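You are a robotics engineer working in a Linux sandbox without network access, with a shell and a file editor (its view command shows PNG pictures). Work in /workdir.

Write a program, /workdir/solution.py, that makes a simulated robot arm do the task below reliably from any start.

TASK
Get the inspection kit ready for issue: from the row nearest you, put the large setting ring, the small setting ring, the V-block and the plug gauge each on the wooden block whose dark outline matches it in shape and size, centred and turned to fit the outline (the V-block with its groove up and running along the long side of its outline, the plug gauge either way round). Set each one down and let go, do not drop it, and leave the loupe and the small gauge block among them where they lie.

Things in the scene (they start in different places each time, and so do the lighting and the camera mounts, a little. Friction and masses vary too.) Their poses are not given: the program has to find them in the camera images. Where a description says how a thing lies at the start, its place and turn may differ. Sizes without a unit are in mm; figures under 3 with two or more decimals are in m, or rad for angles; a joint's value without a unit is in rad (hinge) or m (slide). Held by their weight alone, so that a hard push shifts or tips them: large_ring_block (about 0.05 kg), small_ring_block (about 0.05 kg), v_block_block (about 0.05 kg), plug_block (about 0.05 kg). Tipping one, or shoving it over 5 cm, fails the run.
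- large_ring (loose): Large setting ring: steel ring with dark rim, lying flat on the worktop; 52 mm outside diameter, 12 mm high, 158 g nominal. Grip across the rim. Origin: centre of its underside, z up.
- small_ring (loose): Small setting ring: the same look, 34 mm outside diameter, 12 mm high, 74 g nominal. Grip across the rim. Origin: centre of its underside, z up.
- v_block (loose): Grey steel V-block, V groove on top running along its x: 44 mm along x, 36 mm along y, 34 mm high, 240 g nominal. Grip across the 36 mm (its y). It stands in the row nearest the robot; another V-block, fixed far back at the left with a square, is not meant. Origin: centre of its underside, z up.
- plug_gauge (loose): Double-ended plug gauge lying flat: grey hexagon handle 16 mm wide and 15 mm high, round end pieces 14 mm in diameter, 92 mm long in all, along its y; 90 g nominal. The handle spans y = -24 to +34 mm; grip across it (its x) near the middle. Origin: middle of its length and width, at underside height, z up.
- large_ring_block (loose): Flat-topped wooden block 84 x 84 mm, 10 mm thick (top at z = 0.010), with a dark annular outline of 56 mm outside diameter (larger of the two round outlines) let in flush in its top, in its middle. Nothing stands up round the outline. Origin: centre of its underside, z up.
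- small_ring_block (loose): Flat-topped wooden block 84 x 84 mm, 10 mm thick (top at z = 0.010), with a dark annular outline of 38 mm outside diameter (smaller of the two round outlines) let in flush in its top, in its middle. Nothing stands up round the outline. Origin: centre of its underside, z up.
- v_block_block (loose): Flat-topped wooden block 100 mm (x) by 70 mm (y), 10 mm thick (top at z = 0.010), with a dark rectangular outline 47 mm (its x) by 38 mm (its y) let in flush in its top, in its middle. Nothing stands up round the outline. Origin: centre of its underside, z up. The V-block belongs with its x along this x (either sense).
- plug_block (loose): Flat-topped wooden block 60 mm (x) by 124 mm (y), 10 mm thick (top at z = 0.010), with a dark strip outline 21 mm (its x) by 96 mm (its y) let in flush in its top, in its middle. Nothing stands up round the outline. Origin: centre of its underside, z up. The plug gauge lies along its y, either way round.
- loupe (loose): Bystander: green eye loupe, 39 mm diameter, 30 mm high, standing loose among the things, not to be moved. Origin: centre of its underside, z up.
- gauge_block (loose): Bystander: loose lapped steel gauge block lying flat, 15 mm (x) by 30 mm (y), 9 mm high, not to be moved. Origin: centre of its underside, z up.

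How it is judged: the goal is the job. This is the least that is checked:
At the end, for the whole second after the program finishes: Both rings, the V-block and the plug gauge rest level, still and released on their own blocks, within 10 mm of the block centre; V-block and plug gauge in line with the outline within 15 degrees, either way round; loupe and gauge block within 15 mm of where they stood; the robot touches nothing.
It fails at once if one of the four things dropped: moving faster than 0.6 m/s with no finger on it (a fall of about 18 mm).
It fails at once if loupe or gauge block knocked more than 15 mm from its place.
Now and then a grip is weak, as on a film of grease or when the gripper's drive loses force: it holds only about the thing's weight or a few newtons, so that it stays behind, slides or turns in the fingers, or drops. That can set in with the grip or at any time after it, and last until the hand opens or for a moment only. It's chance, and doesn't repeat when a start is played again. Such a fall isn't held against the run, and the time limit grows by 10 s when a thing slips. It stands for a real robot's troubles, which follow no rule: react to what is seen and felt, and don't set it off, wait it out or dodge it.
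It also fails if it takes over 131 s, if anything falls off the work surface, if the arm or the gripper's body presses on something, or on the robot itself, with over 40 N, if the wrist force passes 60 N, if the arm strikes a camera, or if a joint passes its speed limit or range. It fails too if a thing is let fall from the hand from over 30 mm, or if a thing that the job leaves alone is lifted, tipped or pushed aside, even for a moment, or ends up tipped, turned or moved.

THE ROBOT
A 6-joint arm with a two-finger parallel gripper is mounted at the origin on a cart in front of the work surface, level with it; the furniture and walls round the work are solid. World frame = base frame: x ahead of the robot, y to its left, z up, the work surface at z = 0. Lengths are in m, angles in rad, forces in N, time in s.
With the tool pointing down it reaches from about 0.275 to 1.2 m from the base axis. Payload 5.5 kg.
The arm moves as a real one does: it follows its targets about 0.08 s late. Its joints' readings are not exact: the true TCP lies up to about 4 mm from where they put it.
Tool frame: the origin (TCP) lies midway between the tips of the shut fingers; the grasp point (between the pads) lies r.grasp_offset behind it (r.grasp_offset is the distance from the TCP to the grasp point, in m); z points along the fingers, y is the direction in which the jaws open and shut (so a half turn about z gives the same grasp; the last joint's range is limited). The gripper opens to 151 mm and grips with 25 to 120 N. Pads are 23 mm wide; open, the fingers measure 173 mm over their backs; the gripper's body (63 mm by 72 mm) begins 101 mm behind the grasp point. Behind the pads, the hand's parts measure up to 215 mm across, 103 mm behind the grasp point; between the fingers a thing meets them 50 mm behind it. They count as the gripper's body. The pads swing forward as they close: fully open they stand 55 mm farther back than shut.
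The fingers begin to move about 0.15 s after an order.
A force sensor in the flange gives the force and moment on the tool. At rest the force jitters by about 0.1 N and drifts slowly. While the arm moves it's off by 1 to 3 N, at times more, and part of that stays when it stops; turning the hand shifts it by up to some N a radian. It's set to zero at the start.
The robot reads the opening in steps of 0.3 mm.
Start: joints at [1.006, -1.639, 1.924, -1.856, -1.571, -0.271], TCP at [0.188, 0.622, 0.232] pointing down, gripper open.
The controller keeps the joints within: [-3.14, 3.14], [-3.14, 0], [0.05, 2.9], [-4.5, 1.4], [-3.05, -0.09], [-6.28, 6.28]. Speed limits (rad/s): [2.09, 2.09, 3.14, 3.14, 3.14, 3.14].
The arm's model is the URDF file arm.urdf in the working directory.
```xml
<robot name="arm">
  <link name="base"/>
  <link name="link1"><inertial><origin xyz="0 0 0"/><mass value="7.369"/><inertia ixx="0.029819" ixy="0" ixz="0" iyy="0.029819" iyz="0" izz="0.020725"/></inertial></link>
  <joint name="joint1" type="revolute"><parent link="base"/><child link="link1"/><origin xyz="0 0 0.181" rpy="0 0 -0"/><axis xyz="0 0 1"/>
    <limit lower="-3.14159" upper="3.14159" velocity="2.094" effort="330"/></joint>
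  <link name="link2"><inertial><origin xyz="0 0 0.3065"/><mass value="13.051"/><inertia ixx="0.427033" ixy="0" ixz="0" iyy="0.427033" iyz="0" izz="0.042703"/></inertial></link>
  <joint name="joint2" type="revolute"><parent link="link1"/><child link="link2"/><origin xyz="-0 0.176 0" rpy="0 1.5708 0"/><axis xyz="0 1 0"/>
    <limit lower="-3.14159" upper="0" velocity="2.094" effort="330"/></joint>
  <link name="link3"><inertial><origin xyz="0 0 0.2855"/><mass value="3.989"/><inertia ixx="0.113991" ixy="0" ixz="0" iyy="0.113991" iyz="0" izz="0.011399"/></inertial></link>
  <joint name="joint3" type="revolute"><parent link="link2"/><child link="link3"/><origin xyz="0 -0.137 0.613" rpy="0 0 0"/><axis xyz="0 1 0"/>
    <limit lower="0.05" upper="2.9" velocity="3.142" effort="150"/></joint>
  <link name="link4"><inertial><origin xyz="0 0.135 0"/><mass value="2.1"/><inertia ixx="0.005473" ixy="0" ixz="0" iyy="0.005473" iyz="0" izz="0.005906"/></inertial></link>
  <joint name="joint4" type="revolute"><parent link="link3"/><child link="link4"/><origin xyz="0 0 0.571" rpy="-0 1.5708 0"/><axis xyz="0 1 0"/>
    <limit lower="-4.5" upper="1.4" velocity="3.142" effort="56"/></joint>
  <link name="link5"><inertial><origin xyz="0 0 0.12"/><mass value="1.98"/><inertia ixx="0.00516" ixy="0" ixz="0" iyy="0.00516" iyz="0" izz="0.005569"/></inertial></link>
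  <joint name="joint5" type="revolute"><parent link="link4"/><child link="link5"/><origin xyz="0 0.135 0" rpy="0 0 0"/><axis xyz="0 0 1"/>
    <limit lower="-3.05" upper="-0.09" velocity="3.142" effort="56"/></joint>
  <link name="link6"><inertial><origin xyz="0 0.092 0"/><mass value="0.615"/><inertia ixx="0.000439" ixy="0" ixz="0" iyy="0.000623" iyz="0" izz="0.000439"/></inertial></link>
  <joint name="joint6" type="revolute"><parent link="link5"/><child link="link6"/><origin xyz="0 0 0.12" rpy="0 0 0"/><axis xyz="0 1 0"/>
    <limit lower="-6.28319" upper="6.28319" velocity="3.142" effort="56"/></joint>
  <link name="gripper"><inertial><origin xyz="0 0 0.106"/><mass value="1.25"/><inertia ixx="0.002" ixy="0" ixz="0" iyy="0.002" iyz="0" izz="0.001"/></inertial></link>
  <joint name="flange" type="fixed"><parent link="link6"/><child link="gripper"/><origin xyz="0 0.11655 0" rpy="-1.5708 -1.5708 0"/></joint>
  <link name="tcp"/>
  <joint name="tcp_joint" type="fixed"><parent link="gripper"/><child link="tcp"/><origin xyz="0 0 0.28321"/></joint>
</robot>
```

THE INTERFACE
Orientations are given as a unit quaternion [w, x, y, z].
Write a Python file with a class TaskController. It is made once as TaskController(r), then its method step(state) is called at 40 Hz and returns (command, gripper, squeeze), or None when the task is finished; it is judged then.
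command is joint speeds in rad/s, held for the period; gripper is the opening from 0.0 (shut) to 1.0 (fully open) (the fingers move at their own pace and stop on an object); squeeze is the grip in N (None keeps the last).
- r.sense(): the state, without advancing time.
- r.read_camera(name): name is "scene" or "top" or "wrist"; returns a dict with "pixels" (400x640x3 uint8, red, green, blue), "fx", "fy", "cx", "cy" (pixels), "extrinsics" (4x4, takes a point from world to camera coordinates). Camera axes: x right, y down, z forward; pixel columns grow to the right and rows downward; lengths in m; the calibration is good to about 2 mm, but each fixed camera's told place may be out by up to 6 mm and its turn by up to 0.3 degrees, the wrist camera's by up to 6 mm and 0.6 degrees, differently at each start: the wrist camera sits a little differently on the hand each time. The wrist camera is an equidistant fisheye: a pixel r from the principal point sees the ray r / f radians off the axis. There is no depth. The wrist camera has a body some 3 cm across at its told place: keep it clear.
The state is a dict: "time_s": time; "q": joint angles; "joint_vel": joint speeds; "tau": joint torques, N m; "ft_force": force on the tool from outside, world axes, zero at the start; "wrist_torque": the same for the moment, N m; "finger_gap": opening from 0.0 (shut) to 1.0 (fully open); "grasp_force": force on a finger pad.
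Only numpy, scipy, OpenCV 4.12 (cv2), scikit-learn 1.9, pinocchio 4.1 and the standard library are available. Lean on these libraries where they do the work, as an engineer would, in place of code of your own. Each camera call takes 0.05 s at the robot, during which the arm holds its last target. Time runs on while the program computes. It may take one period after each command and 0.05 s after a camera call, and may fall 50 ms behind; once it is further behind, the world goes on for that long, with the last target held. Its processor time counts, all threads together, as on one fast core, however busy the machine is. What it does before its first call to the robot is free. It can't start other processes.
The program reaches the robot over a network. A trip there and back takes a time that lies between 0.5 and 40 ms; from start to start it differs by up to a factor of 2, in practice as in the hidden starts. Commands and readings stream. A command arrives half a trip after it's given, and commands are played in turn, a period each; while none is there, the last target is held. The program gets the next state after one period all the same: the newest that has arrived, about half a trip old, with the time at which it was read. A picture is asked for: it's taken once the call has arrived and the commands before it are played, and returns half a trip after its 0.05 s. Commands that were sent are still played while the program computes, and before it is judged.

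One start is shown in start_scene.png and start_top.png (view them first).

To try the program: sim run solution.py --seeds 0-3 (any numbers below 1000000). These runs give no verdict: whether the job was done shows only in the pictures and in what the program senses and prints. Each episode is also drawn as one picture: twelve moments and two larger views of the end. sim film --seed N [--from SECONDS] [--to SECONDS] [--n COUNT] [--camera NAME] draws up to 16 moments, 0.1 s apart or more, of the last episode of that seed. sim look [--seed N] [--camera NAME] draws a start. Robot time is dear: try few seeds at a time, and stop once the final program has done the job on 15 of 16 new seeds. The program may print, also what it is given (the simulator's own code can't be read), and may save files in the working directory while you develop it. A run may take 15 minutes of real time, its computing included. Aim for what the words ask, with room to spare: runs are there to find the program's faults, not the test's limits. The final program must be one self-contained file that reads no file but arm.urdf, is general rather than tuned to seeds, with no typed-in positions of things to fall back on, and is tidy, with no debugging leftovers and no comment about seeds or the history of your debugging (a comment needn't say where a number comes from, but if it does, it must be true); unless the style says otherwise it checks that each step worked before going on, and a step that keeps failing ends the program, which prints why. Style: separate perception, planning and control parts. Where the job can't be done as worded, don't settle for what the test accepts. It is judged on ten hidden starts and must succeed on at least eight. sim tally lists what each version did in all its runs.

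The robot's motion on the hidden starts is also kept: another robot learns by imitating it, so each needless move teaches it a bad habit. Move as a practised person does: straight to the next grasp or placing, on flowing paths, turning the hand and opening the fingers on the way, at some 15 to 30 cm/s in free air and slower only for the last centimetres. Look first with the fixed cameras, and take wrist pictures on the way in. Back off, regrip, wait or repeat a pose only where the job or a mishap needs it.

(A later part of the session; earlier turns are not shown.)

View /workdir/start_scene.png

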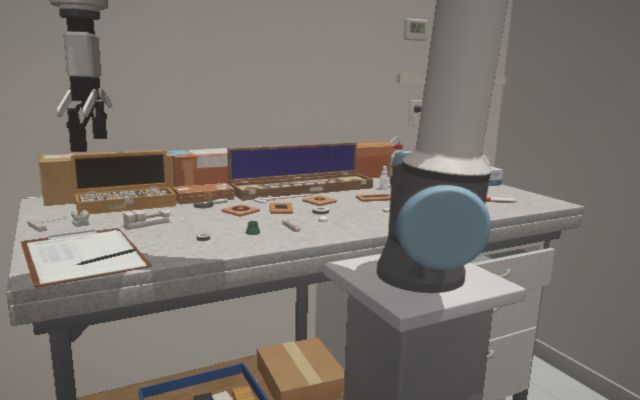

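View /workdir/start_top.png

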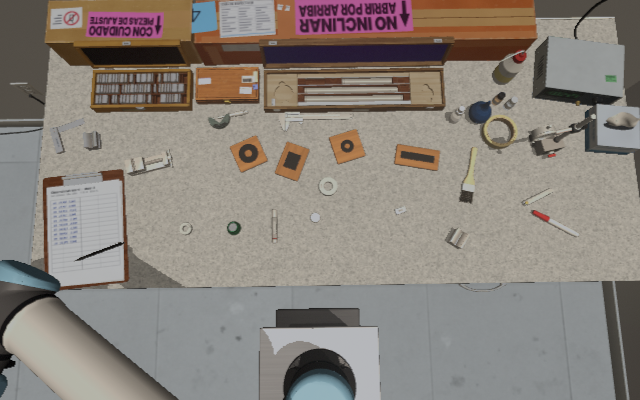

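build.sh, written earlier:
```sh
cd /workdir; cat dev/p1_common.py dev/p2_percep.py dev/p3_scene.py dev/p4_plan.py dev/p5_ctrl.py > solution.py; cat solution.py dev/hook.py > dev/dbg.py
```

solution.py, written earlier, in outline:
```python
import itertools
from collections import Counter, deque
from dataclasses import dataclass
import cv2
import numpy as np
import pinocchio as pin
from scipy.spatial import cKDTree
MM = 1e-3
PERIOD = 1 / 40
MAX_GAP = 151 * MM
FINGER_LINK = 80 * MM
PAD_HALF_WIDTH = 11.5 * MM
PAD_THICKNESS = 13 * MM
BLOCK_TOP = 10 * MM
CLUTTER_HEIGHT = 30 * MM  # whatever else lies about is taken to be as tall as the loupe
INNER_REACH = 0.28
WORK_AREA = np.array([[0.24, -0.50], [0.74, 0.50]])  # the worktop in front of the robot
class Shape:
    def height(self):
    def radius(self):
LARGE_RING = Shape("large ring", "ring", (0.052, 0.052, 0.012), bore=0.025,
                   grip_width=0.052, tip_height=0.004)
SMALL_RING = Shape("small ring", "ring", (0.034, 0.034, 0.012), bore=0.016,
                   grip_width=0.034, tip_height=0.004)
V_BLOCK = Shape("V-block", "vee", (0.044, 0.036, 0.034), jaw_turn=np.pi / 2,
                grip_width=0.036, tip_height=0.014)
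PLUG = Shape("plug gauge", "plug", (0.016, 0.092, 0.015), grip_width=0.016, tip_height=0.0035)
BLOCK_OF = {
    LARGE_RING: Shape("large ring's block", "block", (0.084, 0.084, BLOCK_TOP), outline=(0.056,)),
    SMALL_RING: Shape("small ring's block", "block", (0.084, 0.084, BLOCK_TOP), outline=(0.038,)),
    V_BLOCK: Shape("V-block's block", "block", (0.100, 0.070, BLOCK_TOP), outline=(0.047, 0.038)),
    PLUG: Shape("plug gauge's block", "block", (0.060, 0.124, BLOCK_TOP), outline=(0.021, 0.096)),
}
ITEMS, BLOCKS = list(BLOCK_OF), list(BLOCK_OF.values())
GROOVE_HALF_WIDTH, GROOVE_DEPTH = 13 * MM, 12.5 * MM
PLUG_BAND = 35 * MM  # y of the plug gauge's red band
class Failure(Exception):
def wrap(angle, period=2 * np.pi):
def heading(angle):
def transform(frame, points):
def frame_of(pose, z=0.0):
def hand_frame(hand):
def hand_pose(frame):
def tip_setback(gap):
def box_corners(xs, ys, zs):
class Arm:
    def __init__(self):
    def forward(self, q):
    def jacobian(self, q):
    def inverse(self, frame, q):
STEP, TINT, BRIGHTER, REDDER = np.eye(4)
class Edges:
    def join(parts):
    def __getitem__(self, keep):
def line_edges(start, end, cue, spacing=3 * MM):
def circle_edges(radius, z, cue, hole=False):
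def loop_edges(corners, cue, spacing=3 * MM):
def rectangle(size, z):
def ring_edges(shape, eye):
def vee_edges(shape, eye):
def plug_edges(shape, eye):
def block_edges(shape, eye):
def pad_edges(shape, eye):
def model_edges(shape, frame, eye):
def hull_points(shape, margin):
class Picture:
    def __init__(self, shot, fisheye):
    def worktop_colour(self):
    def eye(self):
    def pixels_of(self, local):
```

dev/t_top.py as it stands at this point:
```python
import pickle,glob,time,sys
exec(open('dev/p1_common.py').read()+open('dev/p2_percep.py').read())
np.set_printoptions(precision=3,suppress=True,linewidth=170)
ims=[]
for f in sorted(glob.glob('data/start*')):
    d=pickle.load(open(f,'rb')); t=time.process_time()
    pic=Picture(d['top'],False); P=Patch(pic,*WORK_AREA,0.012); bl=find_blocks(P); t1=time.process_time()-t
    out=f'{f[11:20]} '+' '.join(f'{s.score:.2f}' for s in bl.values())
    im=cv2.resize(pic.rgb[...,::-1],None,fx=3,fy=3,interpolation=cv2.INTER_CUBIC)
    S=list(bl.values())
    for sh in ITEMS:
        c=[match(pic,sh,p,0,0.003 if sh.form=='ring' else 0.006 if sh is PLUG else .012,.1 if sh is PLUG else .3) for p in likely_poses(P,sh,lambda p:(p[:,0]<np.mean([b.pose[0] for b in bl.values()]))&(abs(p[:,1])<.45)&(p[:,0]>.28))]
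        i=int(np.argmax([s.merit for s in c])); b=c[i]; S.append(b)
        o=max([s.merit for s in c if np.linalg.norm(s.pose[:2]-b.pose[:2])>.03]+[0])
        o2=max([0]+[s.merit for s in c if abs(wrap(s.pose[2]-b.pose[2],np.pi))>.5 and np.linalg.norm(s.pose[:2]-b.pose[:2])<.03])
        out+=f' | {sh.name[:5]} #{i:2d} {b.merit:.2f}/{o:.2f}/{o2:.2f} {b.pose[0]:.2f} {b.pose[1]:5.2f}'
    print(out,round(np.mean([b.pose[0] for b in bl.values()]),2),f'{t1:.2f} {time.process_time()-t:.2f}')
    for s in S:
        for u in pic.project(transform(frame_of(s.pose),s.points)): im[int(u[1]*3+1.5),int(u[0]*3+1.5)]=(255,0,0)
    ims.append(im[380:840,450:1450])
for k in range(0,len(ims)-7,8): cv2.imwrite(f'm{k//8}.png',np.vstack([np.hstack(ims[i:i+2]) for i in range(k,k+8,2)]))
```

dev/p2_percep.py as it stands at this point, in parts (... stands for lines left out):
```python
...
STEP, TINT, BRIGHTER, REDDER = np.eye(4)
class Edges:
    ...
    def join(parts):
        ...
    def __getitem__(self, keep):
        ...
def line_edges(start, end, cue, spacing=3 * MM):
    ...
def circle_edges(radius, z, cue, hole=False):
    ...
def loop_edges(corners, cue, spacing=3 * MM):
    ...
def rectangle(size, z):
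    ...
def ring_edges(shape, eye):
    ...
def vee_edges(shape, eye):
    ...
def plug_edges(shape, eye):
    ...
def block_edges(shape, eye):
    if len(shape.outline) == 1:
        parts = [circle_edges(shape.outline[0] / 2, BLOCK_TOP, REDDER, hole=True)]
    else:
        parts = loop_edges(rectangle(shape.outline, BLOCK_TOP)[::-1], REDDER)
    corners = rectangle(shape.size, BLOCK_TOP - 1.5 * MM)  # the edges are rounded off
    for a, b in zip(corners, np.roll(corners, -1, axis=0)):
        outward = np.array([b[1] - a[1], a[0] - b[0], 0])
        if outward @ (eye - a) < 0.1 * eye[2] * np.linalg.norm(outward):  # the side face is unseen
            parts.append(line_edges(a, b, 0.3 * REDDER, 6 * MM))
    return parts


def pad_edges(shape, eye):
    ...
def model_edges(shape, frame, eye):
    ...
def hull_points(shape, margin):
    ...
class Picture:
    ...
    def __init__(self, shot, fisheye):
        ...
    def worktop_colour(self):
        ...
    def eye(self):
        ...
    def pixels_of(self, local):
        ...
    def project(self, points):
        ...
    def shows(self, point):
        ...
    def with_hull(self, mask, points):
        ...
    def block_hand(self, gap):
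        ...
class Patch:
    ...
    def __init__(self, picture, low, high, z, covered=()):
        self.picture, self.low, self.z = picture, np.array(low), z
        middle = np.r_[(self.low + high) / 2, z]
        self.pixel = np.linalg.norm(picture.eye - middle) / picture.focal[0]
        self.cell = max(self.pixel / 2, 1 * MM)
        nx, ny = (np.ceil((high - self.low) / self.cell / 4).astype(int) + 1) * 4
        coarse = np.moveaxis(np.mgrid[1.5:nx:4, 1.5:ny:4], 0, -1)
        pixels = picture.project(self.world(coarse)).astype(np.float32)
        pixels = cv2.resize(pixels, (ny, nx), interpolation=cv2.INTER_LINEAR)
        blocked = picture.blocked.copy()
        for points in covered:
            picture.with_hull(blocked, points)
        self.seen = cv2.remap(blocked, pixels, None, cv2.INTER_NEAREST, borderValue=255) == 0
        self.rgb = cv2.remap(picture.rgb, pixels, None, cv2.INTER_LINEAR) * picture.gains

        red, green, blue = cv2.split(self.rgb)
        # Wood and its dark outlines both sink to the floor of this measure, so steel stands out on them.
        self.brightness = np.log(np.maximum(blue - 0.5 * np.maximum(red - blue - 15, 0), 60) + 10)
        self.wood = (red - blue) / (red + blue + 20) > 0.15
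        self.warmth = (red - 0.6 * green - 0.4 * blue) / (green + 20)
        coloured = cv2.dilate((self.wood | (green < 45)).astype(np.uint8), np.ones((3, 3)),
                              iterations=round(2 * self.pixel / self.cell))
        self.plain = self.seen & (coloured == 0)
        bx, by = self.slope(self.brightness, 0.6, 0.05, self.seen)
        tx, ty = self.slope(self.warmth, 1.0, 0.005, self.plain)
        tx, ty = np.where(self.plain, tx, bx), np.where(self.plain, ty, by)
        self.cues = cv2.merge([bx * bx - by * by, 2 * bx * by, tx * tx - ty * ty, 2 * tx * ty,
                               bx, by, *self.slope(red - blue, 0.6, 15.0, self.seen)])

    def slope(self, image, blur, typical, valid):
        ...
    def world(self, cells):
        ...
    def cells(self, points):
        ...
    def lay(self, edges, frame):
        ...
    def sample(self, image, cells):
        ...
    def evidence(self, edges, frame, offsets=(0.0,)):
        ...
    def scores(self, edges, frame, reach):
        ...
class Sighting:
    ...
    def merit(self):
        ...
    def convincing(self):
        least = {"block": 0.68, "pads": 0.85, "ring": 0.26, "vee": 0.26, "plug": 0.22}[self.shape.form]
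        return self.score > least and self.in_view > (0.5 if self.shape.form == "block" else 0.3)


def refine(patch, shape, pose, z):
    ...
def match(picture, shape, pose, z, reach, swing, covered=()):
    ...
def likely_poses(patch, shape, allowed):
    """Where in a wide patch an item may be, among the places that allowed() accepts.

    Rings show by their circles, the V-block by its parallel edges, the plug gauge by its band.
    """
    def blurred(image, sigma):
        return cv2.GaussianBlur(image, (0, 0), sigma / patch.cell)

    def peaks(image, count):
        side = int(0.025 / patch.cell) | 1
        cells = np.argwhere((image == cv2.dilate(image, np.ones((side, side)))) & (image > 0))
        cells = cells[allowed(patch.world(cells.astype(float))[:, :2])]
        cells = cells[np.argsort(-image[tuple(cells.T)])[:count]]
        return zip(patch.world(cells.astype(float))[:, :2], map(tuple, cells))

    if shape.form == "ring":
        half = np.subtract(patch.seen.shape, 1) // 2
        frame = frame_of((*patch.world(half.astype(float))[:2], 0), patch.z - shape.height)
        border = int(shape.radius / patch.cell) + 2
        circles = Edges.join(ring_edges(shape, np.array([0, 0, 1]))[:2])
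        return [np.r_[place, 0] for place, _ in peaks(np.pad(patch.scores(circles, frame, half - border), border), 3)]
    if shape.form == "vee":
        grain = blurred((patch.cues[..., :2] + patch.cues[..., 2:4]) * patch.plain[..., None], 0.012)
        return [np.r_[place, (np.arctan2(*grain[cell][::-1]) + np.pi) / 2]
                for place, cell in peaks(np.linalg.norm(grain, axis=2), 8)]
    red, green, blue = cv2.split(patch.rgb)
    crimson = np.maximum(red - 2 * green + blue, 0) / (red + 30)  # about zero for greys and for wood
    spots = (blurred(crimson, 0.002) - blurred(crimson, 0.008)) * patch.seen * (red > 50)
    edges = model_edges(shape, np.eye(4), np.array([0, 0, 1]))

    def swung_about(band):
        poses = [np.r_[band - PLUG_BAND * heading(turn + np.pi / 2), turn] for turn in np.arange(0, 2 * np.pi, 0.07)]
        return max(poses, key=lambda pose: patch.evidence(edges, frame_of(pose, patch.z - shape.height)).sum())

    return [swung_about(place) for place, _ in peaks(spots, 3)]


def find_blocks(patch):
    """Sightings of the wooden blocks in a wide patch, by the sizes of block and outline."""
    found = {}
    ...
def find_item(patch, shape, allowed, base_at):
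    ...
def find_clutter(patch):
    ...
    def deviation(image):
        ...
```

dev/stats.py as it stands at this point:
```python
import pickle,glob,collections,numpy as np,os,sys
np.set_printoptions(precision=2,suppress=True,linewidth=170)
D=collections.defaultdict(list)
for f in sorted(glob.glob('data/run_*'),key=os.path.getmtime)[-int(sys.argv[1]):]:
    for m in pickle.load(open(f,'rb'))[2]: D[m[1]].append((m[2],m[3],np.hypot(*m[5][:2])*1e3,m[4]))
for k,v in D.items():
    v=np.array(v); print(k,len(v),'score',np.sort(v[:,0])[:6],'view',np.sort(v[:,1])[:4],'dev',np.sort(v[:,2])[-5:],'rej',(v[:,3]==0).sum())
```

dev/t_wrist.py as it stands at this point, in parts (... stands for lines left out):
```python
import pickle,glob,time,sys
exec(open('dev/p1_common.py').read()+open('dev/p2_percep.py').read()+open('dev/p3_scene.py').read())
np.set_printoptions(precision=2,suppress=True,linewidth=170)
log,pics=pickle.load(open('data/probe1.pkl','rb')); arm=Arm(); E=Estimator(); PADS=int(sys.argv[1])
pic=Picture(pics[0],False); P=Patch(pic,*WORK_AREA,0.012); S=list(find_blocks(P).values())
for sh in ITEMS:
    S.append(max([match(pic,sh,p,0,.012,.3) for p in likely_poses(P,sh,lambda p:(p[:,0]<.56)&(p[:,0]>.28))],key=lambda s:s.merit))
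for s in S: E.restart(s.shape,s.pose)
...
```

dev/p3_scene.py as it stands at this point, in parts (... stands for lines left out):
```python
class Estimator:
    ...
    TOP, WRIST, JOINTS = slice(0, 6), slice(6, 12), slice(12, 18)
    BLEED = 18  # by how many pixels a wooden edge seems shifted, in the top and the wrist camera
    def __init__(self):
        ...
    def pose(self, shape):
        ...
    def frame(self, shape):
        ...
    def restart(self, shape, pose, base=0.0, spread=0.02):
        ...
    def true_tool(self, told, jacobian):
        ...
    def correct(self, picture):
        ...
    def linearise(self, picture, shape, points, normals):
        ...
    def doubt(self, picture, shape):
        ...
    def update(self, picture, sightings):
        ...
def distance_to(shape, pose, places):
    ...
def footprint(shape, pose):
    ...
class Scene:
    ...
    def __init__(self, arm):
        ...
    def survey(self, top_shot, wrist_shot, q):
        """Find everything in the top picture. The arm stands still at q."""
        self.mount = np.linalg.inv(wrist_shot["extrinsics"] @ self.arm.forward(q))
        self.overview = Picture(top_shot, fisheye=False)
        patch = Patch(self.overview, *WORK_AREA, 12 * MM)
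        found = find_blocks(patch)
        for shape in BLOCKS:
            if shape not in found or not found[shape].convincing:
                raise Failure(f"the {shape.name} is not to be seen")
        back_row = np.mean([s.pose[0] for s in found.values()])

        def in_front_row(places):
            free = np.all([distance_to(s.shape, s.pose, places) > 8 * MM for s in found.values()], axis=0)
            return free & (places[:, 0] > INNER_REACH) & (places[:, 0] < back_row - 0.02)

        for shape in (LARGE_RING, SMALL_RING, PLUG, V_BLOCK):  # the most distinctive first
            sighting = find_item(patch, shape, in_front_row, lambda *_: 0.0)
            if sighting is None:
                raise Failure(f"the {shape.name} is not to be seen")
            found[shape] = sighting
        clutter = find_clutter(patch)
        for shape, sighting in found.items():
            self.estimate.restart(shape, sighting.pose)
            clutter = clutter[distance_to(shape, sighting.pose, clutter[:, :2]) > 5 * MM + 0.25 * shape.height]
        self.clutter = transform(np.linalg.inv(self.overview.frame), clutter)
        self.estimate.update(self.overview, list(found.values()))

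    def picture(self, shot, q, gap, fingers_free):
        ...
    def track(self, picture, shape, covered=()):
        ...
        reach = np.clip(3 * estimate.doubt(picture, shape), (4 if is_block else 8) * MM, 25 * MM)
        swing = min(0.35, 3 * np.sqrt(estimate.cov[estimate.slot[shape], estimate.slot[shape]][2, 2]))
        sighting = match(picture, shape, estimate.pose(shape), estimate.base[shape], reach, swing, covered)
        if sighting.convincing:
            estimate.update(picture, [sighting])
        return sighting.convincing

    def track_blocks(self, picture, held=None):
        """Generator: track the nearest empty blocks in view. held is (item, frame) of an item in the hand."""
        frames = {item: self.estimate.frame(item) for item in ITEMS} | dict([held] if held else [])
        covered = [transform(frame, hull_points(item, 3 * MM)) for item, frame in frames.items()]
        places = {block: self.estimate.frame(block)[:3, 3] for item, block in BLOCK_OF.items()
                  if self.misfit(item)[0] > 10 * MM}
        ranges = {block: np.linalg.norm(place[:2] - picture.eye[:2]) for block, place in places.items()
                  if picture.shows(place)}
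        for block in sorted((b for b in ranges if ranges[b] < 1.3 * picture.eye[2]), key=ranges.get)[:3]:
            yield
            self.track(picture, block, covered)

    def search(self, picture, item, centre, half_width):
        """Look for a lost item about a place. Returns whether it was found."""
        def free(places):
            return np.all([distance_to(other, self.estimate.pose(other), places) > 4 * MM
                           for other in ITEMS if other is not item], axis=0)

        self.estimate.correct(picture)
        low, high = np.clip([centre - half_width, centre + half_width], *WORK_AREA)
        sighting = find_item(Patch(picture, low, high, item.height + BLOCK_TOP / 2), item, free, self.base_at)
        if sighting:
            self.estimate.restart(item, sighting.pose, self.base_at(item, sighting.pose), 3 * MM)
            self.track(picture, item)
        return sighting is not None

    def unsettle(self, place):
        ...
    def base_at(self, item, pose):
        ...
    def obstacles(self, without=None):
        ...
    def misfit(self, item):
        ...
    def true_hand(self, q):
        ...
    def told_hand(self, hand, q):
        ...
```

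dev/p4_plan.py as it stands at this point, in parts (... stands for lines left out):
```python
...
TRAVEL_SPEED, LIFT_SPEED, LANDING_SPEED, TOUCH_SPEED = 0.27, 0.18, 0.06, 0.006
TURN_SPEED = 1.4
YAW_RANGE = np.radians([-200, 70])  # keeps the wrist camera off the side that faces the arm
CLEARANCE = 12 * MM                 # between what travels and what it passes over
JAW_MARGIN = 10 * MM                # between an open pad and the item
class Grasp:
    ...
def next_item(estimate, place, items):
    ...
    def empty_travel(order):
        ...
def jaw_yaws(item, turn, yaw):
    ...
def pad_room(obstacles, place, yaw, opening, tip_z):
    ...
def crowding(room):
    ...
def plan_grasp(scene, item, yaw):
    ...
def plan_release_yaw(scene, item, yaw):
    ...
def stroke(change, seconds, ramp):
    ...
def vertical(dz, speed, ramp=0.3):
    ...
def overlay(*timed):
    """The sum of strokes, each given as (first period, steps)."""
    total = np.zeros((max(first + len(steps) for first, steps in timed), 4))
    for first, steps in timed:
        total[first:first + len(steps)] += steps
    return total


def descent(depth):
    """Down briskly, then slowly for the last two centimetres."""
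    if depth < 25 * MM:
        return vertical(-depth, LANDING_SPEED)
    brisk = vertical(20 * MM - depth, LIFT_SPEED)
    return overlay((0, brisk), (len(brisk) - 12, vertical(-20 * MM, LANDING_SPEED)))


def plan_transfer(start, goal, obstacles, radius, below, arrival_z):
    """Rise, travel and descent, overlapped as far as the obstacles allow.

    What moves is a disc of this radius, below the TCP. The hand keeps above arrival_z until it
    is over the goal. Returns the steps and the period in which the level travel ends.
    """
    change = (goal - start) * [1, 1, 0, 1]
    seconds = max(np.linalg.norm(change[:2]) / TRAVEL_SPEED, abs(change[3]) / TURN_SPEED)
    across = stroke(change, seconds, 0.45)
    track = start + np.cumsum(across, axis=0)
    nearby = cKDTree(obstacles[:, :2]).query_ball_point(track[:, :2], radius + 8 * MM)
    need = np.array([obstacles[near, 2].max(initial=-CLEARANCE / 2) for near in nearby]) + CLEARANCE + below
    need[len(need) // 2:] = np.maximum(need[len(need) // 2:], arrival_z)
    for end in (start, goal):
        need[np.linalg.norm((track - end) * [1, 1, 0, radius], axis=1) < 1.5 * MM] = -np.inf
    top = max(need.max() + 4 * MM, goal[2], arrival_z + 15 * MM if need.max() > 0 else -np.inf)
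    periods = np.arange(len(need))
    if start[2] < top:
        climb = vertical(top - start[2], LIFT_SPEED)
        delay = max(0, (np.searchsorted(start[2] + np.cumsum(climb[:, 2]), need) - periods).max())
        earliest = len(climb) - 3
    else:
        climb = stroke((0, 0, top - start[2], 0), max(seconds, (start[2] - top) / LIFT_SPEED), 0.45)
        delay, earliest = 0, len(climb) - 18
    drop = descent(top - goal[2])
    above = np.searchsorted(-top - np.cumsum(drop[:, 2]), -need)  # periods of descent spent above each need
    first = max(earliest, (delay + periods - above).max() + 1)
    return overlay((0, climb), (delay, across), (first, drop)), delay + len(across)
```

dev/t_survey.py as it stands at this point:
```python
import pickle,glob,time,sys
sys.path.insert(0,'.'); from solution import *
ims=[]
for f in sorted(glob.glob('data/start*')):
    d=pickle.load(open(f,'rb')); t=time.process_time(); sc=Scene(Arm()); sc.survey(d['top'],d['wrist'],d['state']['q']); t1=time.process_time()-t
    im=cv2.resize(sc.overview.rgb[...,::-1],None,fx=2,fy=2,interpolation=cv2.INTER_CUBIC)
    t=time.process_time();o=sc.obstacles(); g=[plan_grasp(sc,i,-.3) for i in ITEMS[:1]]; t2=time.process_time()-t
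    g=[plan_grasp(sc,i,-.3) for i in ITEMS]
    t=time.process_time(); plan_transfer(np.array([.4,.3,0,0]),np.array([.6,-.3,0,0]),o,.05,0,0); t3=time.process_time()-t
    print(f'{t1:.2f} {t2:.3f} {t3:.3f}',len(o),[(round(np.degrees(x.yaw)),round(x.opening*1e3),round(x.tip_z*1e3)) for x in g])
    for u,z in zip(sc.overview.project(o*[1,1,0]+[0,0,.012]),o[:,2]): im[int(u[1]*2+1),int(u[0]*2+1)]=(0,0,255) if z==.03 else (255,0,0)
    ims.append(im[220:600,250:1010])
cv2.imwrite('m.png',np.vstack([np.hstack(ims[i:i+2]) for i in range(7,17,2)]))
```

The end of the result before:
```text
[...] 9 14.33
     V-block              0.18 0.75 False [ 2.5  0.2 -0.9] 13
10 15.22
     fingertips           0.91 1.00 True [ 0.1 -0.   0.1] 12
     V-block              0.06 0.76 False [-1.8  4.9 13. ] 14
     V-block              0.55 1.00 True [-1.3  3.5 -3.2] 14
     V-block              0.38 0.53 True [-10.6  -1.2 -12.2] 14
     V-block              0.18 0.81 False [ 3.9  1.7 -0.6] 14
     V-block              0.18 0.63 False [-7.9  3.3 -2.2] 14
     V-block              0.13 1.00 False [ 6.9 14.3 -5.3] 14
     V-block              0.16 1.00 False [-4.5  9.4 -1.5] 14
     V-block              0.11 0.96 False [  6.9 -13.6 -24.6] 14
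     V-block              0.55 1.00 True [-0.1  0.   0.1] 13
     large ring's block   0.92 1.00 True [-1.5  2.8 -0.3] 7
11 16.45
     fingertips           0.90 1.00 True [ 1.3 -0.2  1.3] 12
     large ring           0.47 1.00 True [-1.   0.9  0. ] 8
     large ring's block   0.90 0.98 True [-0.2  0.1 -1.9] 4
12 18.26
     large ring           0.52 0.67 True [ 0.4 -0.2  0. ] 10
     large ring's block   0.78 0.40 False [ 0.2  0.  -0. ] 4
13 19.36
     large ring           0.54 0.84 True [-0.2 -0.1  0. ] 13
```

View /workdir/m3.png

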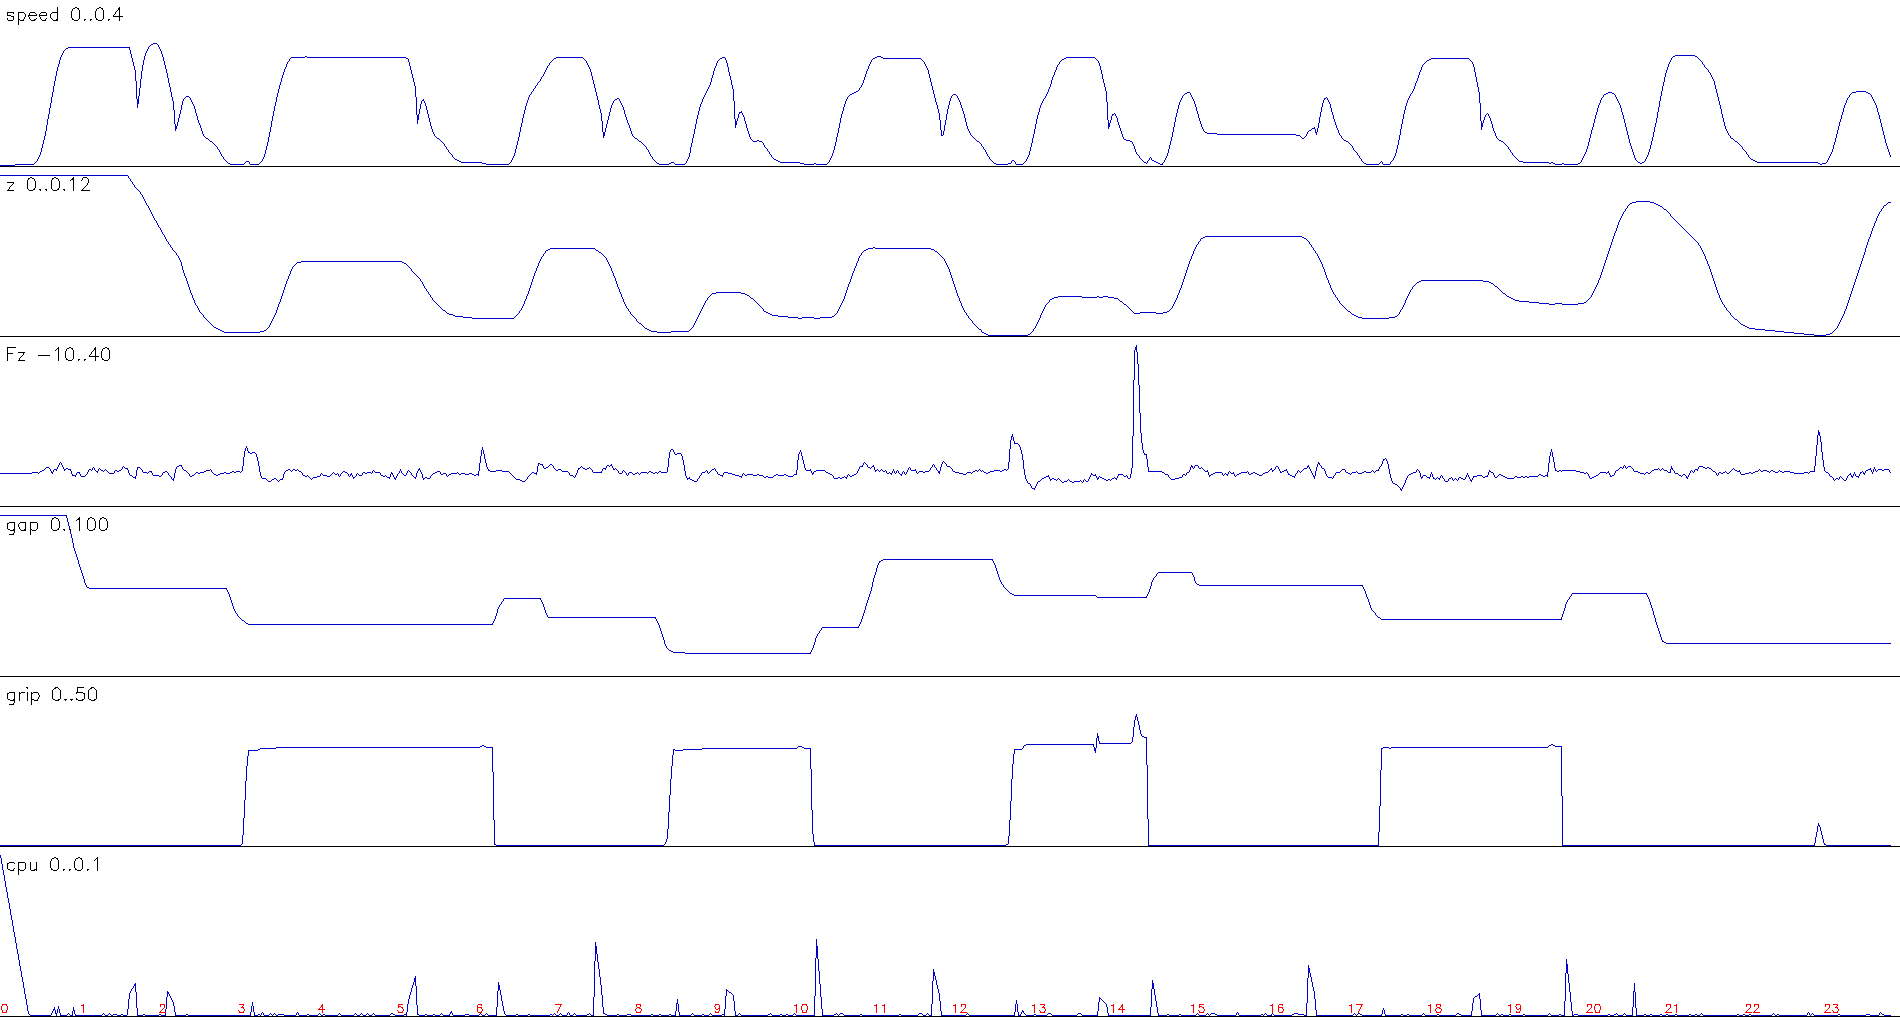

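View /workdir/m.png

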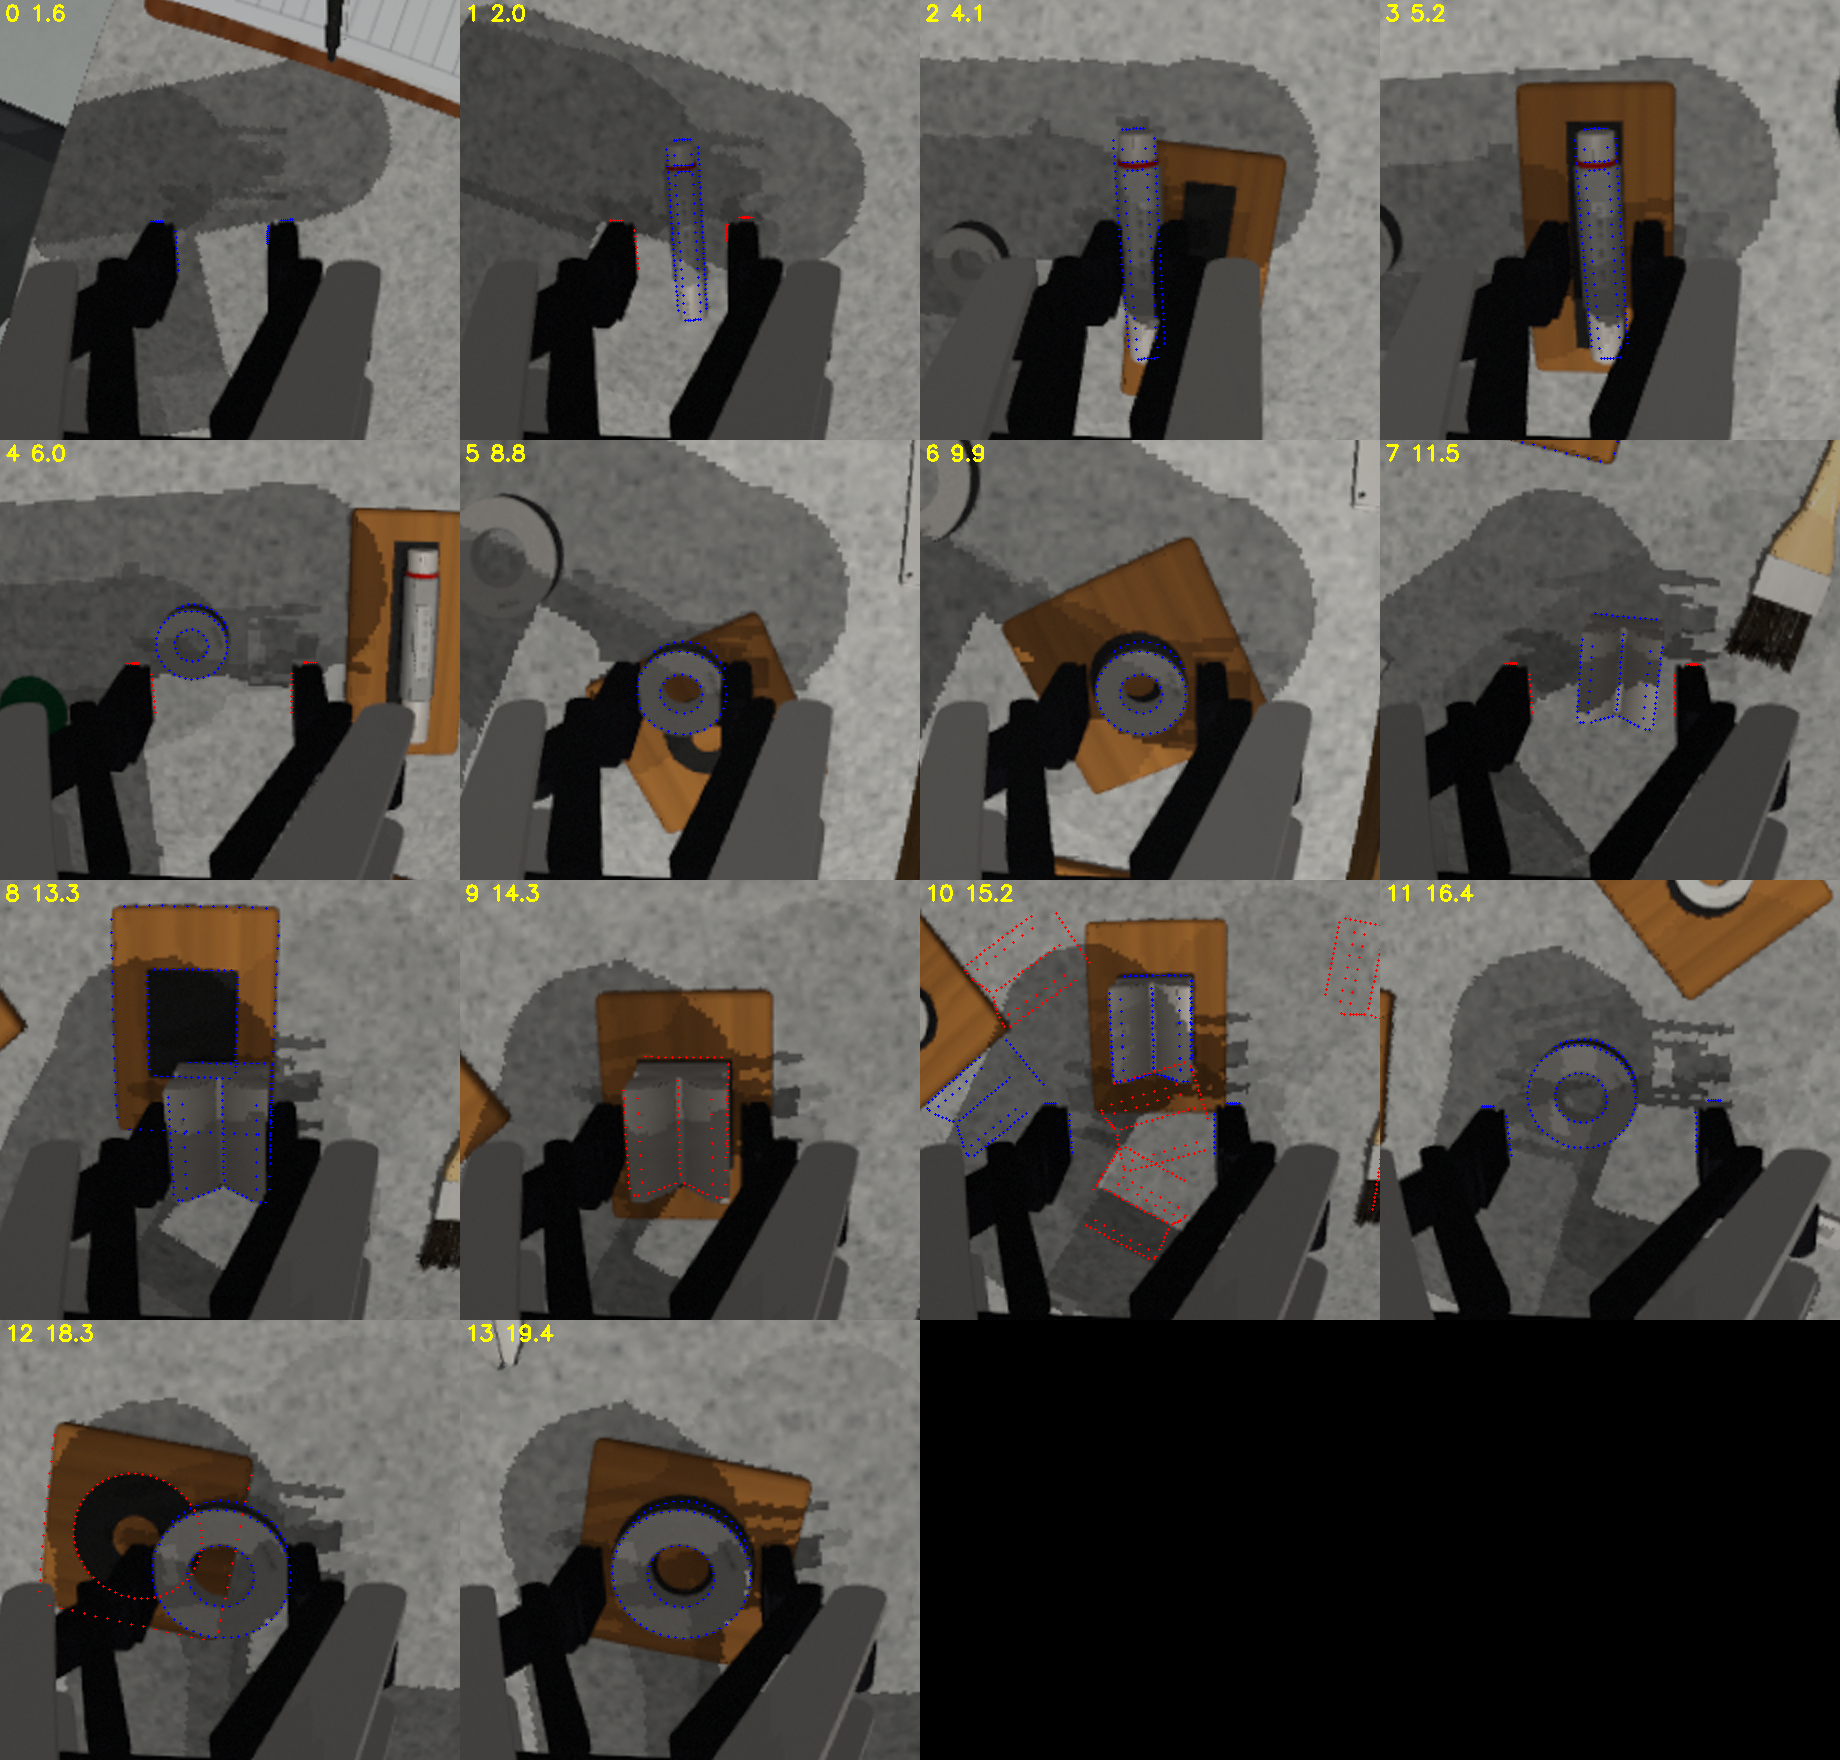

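```bash
cd /workdir; python3 - <<'E'
s=open('dev/p2_percep.py').read()
a=s.index("        # Wood and its dark"); b=s.index("        tx, ty = self.slope")
s=s[:a]+'''        near = np.ones((2 * round(2 * self.pixel / self.cell) + 1,) * 2, np.uint8)
        grey = np.maximum(blue - 0.6 * np.maximum(red - 1.15 * blue, 0), 0)  # dark on wood
        self.brightness = np.log(grey + 15)
        self.warmth = (red - 0.6 * green - 0.4 * blue) / (green + 20)
        self.wood = (red - blue) / (red + blue + 20) > 0.15
        self.plain = self.seen & (cv2.dilate((self.wood | (green < 25)).astype(np.uint8), near) == 0)
        # Steps between wood and a dark outline are left out, lest they be taken for an item's edge.
        beside_grey = np.clip((cv2.dilate(grey, near) / cv2.dilate(red + 1, near) - 0.33) / 0.15, 0, 1)
        bx, by = self.slope(self.brightness, 0.6, 0.05, self.seen * beside_grey)
'''+s[b:]
s=s.replace('"pads": 0.85','"pads": 0.8')
open('dev/p2_percep.py','w').write(s)
E
sh dev/build.sh; python3 dev/t_top.py | cut -c30-
cat > dev/t_edge.py <<'E'
import pickle,glob,sys
sys.path.insert(0,'.'); import solution as S; from solution import *
R=[]
for f in glob.glob('data/run_*'):
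    log,pics,M,*_=pickle.load(open(f,'rb'))
    for i,t,rgb,blk,fr,fo,ce in pics:
        p=Picture(dict(pixels=rgb,fx=fo[0],fy=fo[1],cx=ce[0],cy=ce[1],extrinsics=np.linalg.inv(fr)),True); p.blocked=blk
        names=[m[1] for m in M if m[0]==i and m[4] and m[3]>.9 and 's block' in m[1]]
        if not names: continue
        for sh,s in find_blocks(Patch(p,p.eye[:2]-.25,p.eye[:2]+.25,.01)).items():
            if sh.name not in names or not s.convincing: continue
            P=Patch(p,s.pose[:2]-.09,s.pose[:2]+.09,.01); F=frame_of(s.pose); eye=transform(np.linalg.inv(F),p.eye)
            c=rectangle(sh.size,.01)
            for a,b in zip(c,np.roll(c,-1,0)):
                e=line_edges(a+(b-a)*.2,b+(a-b)*.2,REDDER); o=np.array([b[1]-a[1],a[0]-b[0],0]); o/=np.linalg.norm(o)
                off=np.arange(-4,12,.25); at,n,_=P.lay(e,F); pr=at[:,None]+off[:,None]*n[:,None]
                if P.sample(P.seen.astype('f4'),pr).min()<1: continue
                ev=P.evidence(e,F,off).mean(0); w=np.maximum(ev-.7*ev.max(),0)
                R.append((o@(eye-a)/(eye[2]-.01),w@off/w.sum()*P.cell*1e3,ev.max()))
R=np.array(R)
for lo in np.arange(-1.2,1.1,.15):
    r=R[(R[:,0]>=lo)&(R[:,0]<lo+.15)]
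    if len(r): print(f'{r[:,0].mean():.2f} n={len(r)} off {r[:,1].mean():.2f} sd {r[:,1].std():.2f} ev {r[:,2].mean():.2f}')
E
python3 dev/t_edge.py
```

```text
large # 0 0.58/0.22/0.00 0.39  0.17 | small # 0 0.57/0.27/0.00 0.45 -0.22 | V-blo # 2 0.50/0.25/0.00 0.49  0.18 | plug  # 0 0.39/0.30/0.00 0.41 -0.08 0.56 0.47 1.02
 | large # 0 0.59/0.25/0.00 0.41 -0.26 | small # 0 0.59/0.22/0.00 0.43 -0.11 | V-blo # 1 0.56/0.33/0.00 0.42  0.06 | plug  # 0 0.45/0.15/0.00 0.34  0.25 0.58 0.45 0.78
 | large # 0 0.61/0.22/0.00 0.45  0.31 | small # 0 0.79/0.32/0.00 0.47 -0.07 | V-blo # 1 0.47/0.35/0.00 0.46  0.10 | plug  # 0 0.43/0.32/0.00 0.44 -0.29 0.61 0.07 0.35
 | large # 0 0.61/0.25/0.00 0.45  0.09 | small # 0 0.62/0.23/0.00 0.45 -0.11 | V-blo # 3 0.52/0.41/0.10 0.42  0.31 | plug  # 0 0.43/0.31/0.00 0.44 -0.32 0.6 0.05 0.28
 | large # 0 0.60/0.26/0.00 0.45  0.11 | small # 0 0.55/0.27/0.00 0.44  0.32 | V-blo # 2 0.57/0.37/0.00 0.46 -0.09 | plug  # 0 0.43/0.27/0.00 0.45 -0.32 0.61 0.38 0.72
 | large # 0 0.62/0.20/0.00 0.47  0.41 | small # 0 0.66/0.35/0.00 0.46  0.04 | V-blo # 1 0.56/0.36/0.00 0.42 -0.11 | plug  # 0 0.41/0.25/0.00 0.32 -0.34 0.59 0.54 0.92
 | large # 0 0.62/0.22/0.00 0.45 -0.32 | small # 0 0.65/0.31/0.00 0.44 -0.11 | V-blo # 2 0.53/0.37/0.00 0.44  0.27 | plug  # 0 0.40/0.23/0.00 0.44  0.11 0.6 0.67 1.00
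 | large # 0 0.78/0.19/0.00 0.44 -0.22 | small # 0 0.67/0.36/0.00 0.46 -0.38 | V-blo # 0 0.50/0.34/0.00 0.46  0.12 | plug  # 0 0.39/0.15/0.00 0.40  0.23 0.58 0.51 0.88
 | large # 0 0.73/0.26/0.00 0.49 -0.05 | small # 0 0.62/0.32/0.00 0.45  0.35 | V-blo # 1 0.51/0.37/0.00 0.52  0.14 | plug  # 0 0.45/0.15/0.00 0.44 -0.32 0.62 0.51 0.83
 | large # 0 0.70/0.21/0.00 0.47 -0.10 | small # 0 0.66/0.32/0.00 0.43  0.11 | V-blo # 4 0.58/0.30/0.00 0.46 -0.30 | plug  # 0 0.40/0.36/0.00 0.44  0.31 0.61 0.21 0.47
 | large # 0 0.82/0.18/0.00 0.44 -0.15 | small # 0 0.75/0.33/0.00 0.44 -0.25 | V-blo # 0 0.47/0.31/0.00 0.44 -0.01 | plug  # 0 0.40/0.25/0.00 0.45  0.23 0.58 0.37 0.64
 | large # 0 0.48/0.20/0.00 0.46  0.32 | small # 0 0.56/0.34/0.00 0.46 -0.30 | V-blo # 0 0.51/0.37/0.00 0.45 -0.10 | plug  # 0 0.41/0.26/0.00 0.43  0.12 0.62 0.06 0.35
 | large # 0 0.59/0.20/0.00 0.52 -0.19 | small # 0 0.50/0.30/0.00 0.38  0.37 | V-blo # 4 0.47/0.33/0.00 0.42  0.02 | plug  # 0 0.41/0.33/0.00 0.46  0.12 0.58 0.20 0.51
 | large # 0 0.65/0.26/0.00 0.57 -0.10 | small # 0 0.57/0.29/0.00 0.52  0.21 | V-blo # 3 0.60/0.29/0.00 0.48 -0.35 | plug  # 0 0.44/0.25/0.00 0.45  0.36 0.63 0.49 0.82
 | large # 0 0.76/0.18/0.00 0.44 -0.08 | small # 0 0.59/0.27/0.00 0.47  0.34 | V-blo # 1 0.43/0.30/0.00 0.48  0.08 | plug  # 0 0.39/0.33/0.00 0.49 -0.33 0.58 0.46 0.77
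 | large # 0 0.57/0.24/0.00 0.38  0.30 | small # 0 0.62/0.29/0.00 0.42  0.03 | V-blo # 3 0.38/0.32/0.00 0.48 -0.02 | plug  # 0 0.38/0.25/0.00 0.36 -0.33 0.61 0.42 0.70
 | large # 0 0.75/0.23/0.00 0.51  0.16 | small # 0 0.68/0.40/0.00 0.41  0.29 | V-blo # 0 0.41/0.33/0.11 0.41 -0.41 | plug  # 0 0.36/0.24/0.00 0.44 -0.04 0.6 0.49 0.75
-0.94 n=2 off -1.84 sd 0.27 ev 0.92
-0.83 n=5 off -1.75 sd 0.17 ev 0.92
-0.66 n=12 off -1.75 sd 0.20 ev 0.92
-0.53 n=10 off -1.57 sd 0.19 ev 0.91
-0.37 n=7 off -1.19 sd 0.12 ev 0.92
-0.25 n=6 off -1.00 sd 0.13 ev 0.85
-0.06 n=7 off -0.44 sd 0.15 ev 0.89
0.09 n=6 off 0.21 sd 0.28 ev 0.90
0.24 n=9 off 0.75 sd 0.25 ev 0.86
0.36 n=12 off 1.38 sd 0.36 ev 0.85
0.50 n=3 off 1.83 sd 0.40 ev 0.77
0.63 n=3 off 3.20 sd 0.39 ev 0.81
```

```bash
cd /workdir; python3 - <<'E'
s=open('dev/p2_percep.py').read()
s=s.replace("BLOCK_TOP - 1.5 * MM)  # the edges are rounded off","BLOCK_TOP - 3.6 * MM)  # where the rounded edges appear to be")
s=s.replace("if outward @ (eye - a) < 0.1 * eye[2] * np.linalg.norm(outward):  # the side face is unseen","if abs(outward @ (eye - a)) < 0.55 * eye[2] * np.linalg.norm(outward):  # not seen too slantwise").replace("0.3 * REDDER, 6 * MM","0.7 * REDDER, 6 * MM")
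s=s.replace('self.in_view > (0.5 if self.shape.form == "block" else 0.3)','self.in_view > 0.25')
s=s.replace("    return [swung_about(place) for place, _ in peaks(spots, 3)]","    bands = list(peaks(spots, 3))\n    return [swung_about(place) for place, cell in bands if spots[cell] > 0.5 * spots[bands[0][1]]]")
open('dev/p2_percep.py','w').write(s)

s=open('dev/p3_scene.py').read()
s=s.replace('''            free = np.all([distance_to(s.shape, s.pose, places) > 8 * MM for s in found.values()], axis=0)
''','''            room = np.min([distance_to(s.shape, s.pose, places) for s in found.values()], axis=0)
''').replace("return free & (places","return (room > min(shape.size[:2]) / 2 + 5 * MM) & (places")
a=s.index("    def track_blocks"); b=s.index("    def search")
s=s[:a]+'''    def track_blocks(self, picture, first=None, held=None):
        """Generator: track one given block, then the nearest empty ones in view.

        held is (item, frame) of an item in the hand.
        """
        frames = {item: self.estimate.frame(item) for item in ITEMS} | dict([held] if held else [])
        covered = [transform(frame, hull_points(item, 3 * MM)) for item, frame in frames.items()]
        places = {block: self.estimate.frame(block)[:3, 3] for item, block in BLOCK_OF.items()
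                  if block is not first and self.misfit(item)[0] > 10 * MM}
        ranges = {block: np.linalg.norm(place[:2] - picture.eye[:2]) for block, place in places.items()
                  if picture.shows(place)}
        others = sorted((block for block in ranges if ranges[block] < 1.4 * picture.eye[2]), key=ranges.get)
        for block in ([first] if first else []) + others[:2]:
            yield
            self.track(picture, block, covered)

'''+s[b:]
s=s.replace('''        self.estimate.update(self.overview, list(found.values()))''','''        self.estimate.update(self.overview, list(found.values()))''')
open('dev/p3_scene.py','w').write(s)

s=open('dev/p4_plan.py').read()
s=s.replace('''def descent(depth):
    """Down briskly, then slowly for the last two centimetres."""
    if depth < 25 * MM:
        return vertical(-depth, LANDING_SPEED)
    brisk = vertical(20 * MM - depth, LIFT_SPEED)
    return overlay((0, brisk), (len(brisk) - 12, vertical(-20 * MM, LANDING_SPEED)))
''','''def descent(depth, loaded):
    """Down briskly, then slowly for the last stretch; slower still with a load that is about to land."""
    last, speed = (10 * MM, LANDING_SPEED / 2) if loaded else (20 * MM, LANDING_SPEED)
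    if depth < last + 2 * MM:
        return vertical(-depth, speed)
    brisk = vertical(last - depth, LIFT_SPEED)
    return overlay((0, brisk), (len(brisk) - 12, vertical(-last, speed)))
''').replace("descent(top - goal[2])","descent(top - goal[2], loaded=below != 0)")
open('dev/p4_plan.py','w').write(s)
E
sh dev/build.sh; cat > dev/t_margin.py <<'E'
import pickle,glob,sys
sys.path.insert(0,'.'); import solution as S; from solution import *
fi=S.find_item; m=S.match; L=[]
def mm(*a,**k): s=m(*a,**k); L.append(s); return s
def ff(patch,shape,allowed,base):
    L.clear(); b=fi(patch,shape,allowed,base)
    o=max([s for s in L if allowed(s.pose[None,:2])[0] and np.linalg.norm(s.pose[:2]-b.pose[:2])>.02],key=lambda s:s.merit,default=None)
    print(f'{shape.name[:5]} {b.merit:.2f}/'+(f'{o.merit:.2f}@{o.pose[0]:.2f},{o.pose[1]:5.2f}' if o else ' '*15),end=' | '); return b
S.match=mm; S.find_item=ff
for f in sorted(glob.glob('data/start*')):
    d=pickle.load(open(f,'rb')); Scene(Arm()).survey(d['top'],d['wrist'],d['state']['q']); print()
E
python3 dev/t_margin.py
```

```text
large 0.58/0.22@0.50, 0.18 | small 0.57/0.21@0.51, 0.15 | plug  0.42/                | V-blo 0.49/0.32@0.39,-0.01 | 
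large 0.59/0.25@0.43, 0.06 | small 0.60/0.21@0.52,-0.43 | plug  0.45/                | V-blo 0.56/0.33@0.50,-0.42 | 
large 0.59/0.22@0.47, 0.11 | small 0.79/0.24@0.43,-0.19 | plug  0.43/                | V-blo 0.47/0.35@0.47, 0.20 | 
large 0.62/0.25@0.43, 0.31 | small 0.62/0.24@0.52,-0.43 | plug  0.43/                | V-blo 0.54/0.39@0.50,-0.42 | 
large 0.60/0.26@0.47,-0.08 | small 0.55/0.25@0.53,-0.42 | plug  0.42/                | V-blo 0.57/0.38@0.44,-0.20 | 
large 0.62/0.24@0.50,-0.42 | small 0.66/0.24@0.44,-0.21 | plug  0.40/                | V-blo 0.57/0.39@0.51,-0.42 | 
large 0.62/0.22@0.51,-0.43 | small 0.66/0.21@0.44, 0.28 | plug  0.40/                | V-blo 0.56/0.34@0.44, 0.19 | 
large 0.77/0.19@0.47, 0.03 | small 0.67/0.21@0.53,-0.43 | plug  0.40/                | V-blo 0.49/0.39@0.50,-0.43 | 
large 0.74/0.15@0.59,-0.40 | small 0.62/0.26@0.42,-0.01 | plug  0.43/                | V-blo 0.51/0.38@0.50,-0.42 | 
large 0.70/0.21@0.46,-0.31 | small 0.66/0.21@0.28, 0.35 | plug  0.44/                | V-blo 0.57/0.31@0.43, 0.20 | 
large 0.82/0.18@0.44,-0.01 | small 0.75/0.26@0.52,-0.42 | plug  0.40/                | V-blo 0.46/0.34@0.51,-0.41 | 
large 0.48/0.21@0.51,-0.42 | small 0.57/0.23@0.46, 0.00 | plug  0.41/                | V-blo 0.51/0.40@0.51,-0.42 | 
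large 0.59/0.20@0.51,-0.41 | small 0.49/0.20@0.43,-0.23 | plug  0.42/                | V-blo 0.48/0.39@0.51,-0.42 | 
large 0.65/0.26@0.49,-0.35 | small 0.57/0.23@0.53,-0.43 | plug  0.45/                | V-blo 0.61/0.35@0.61, 0.46 | 
large 0.76/0.17@0.49, 0.08 | small 0.59/0.25@0.53,-0.43 | plug  0.39/                | V-blo 0.43/0.31@0.51,-0.43 | 
large 0.57/0.24@0.49,-0.02 | small 0.62/0.27@0.42,-0.05 | plug  0.37/                | V-blo 0.40/0.32@0.48,-0.41 | 
large 0.75/0.23@0.50,-0.42 | small 0.67/0.23@0.42,-0.22 | plug  0.39/                | V-blo 0.50/0.33@0.55,-0.44 |
```

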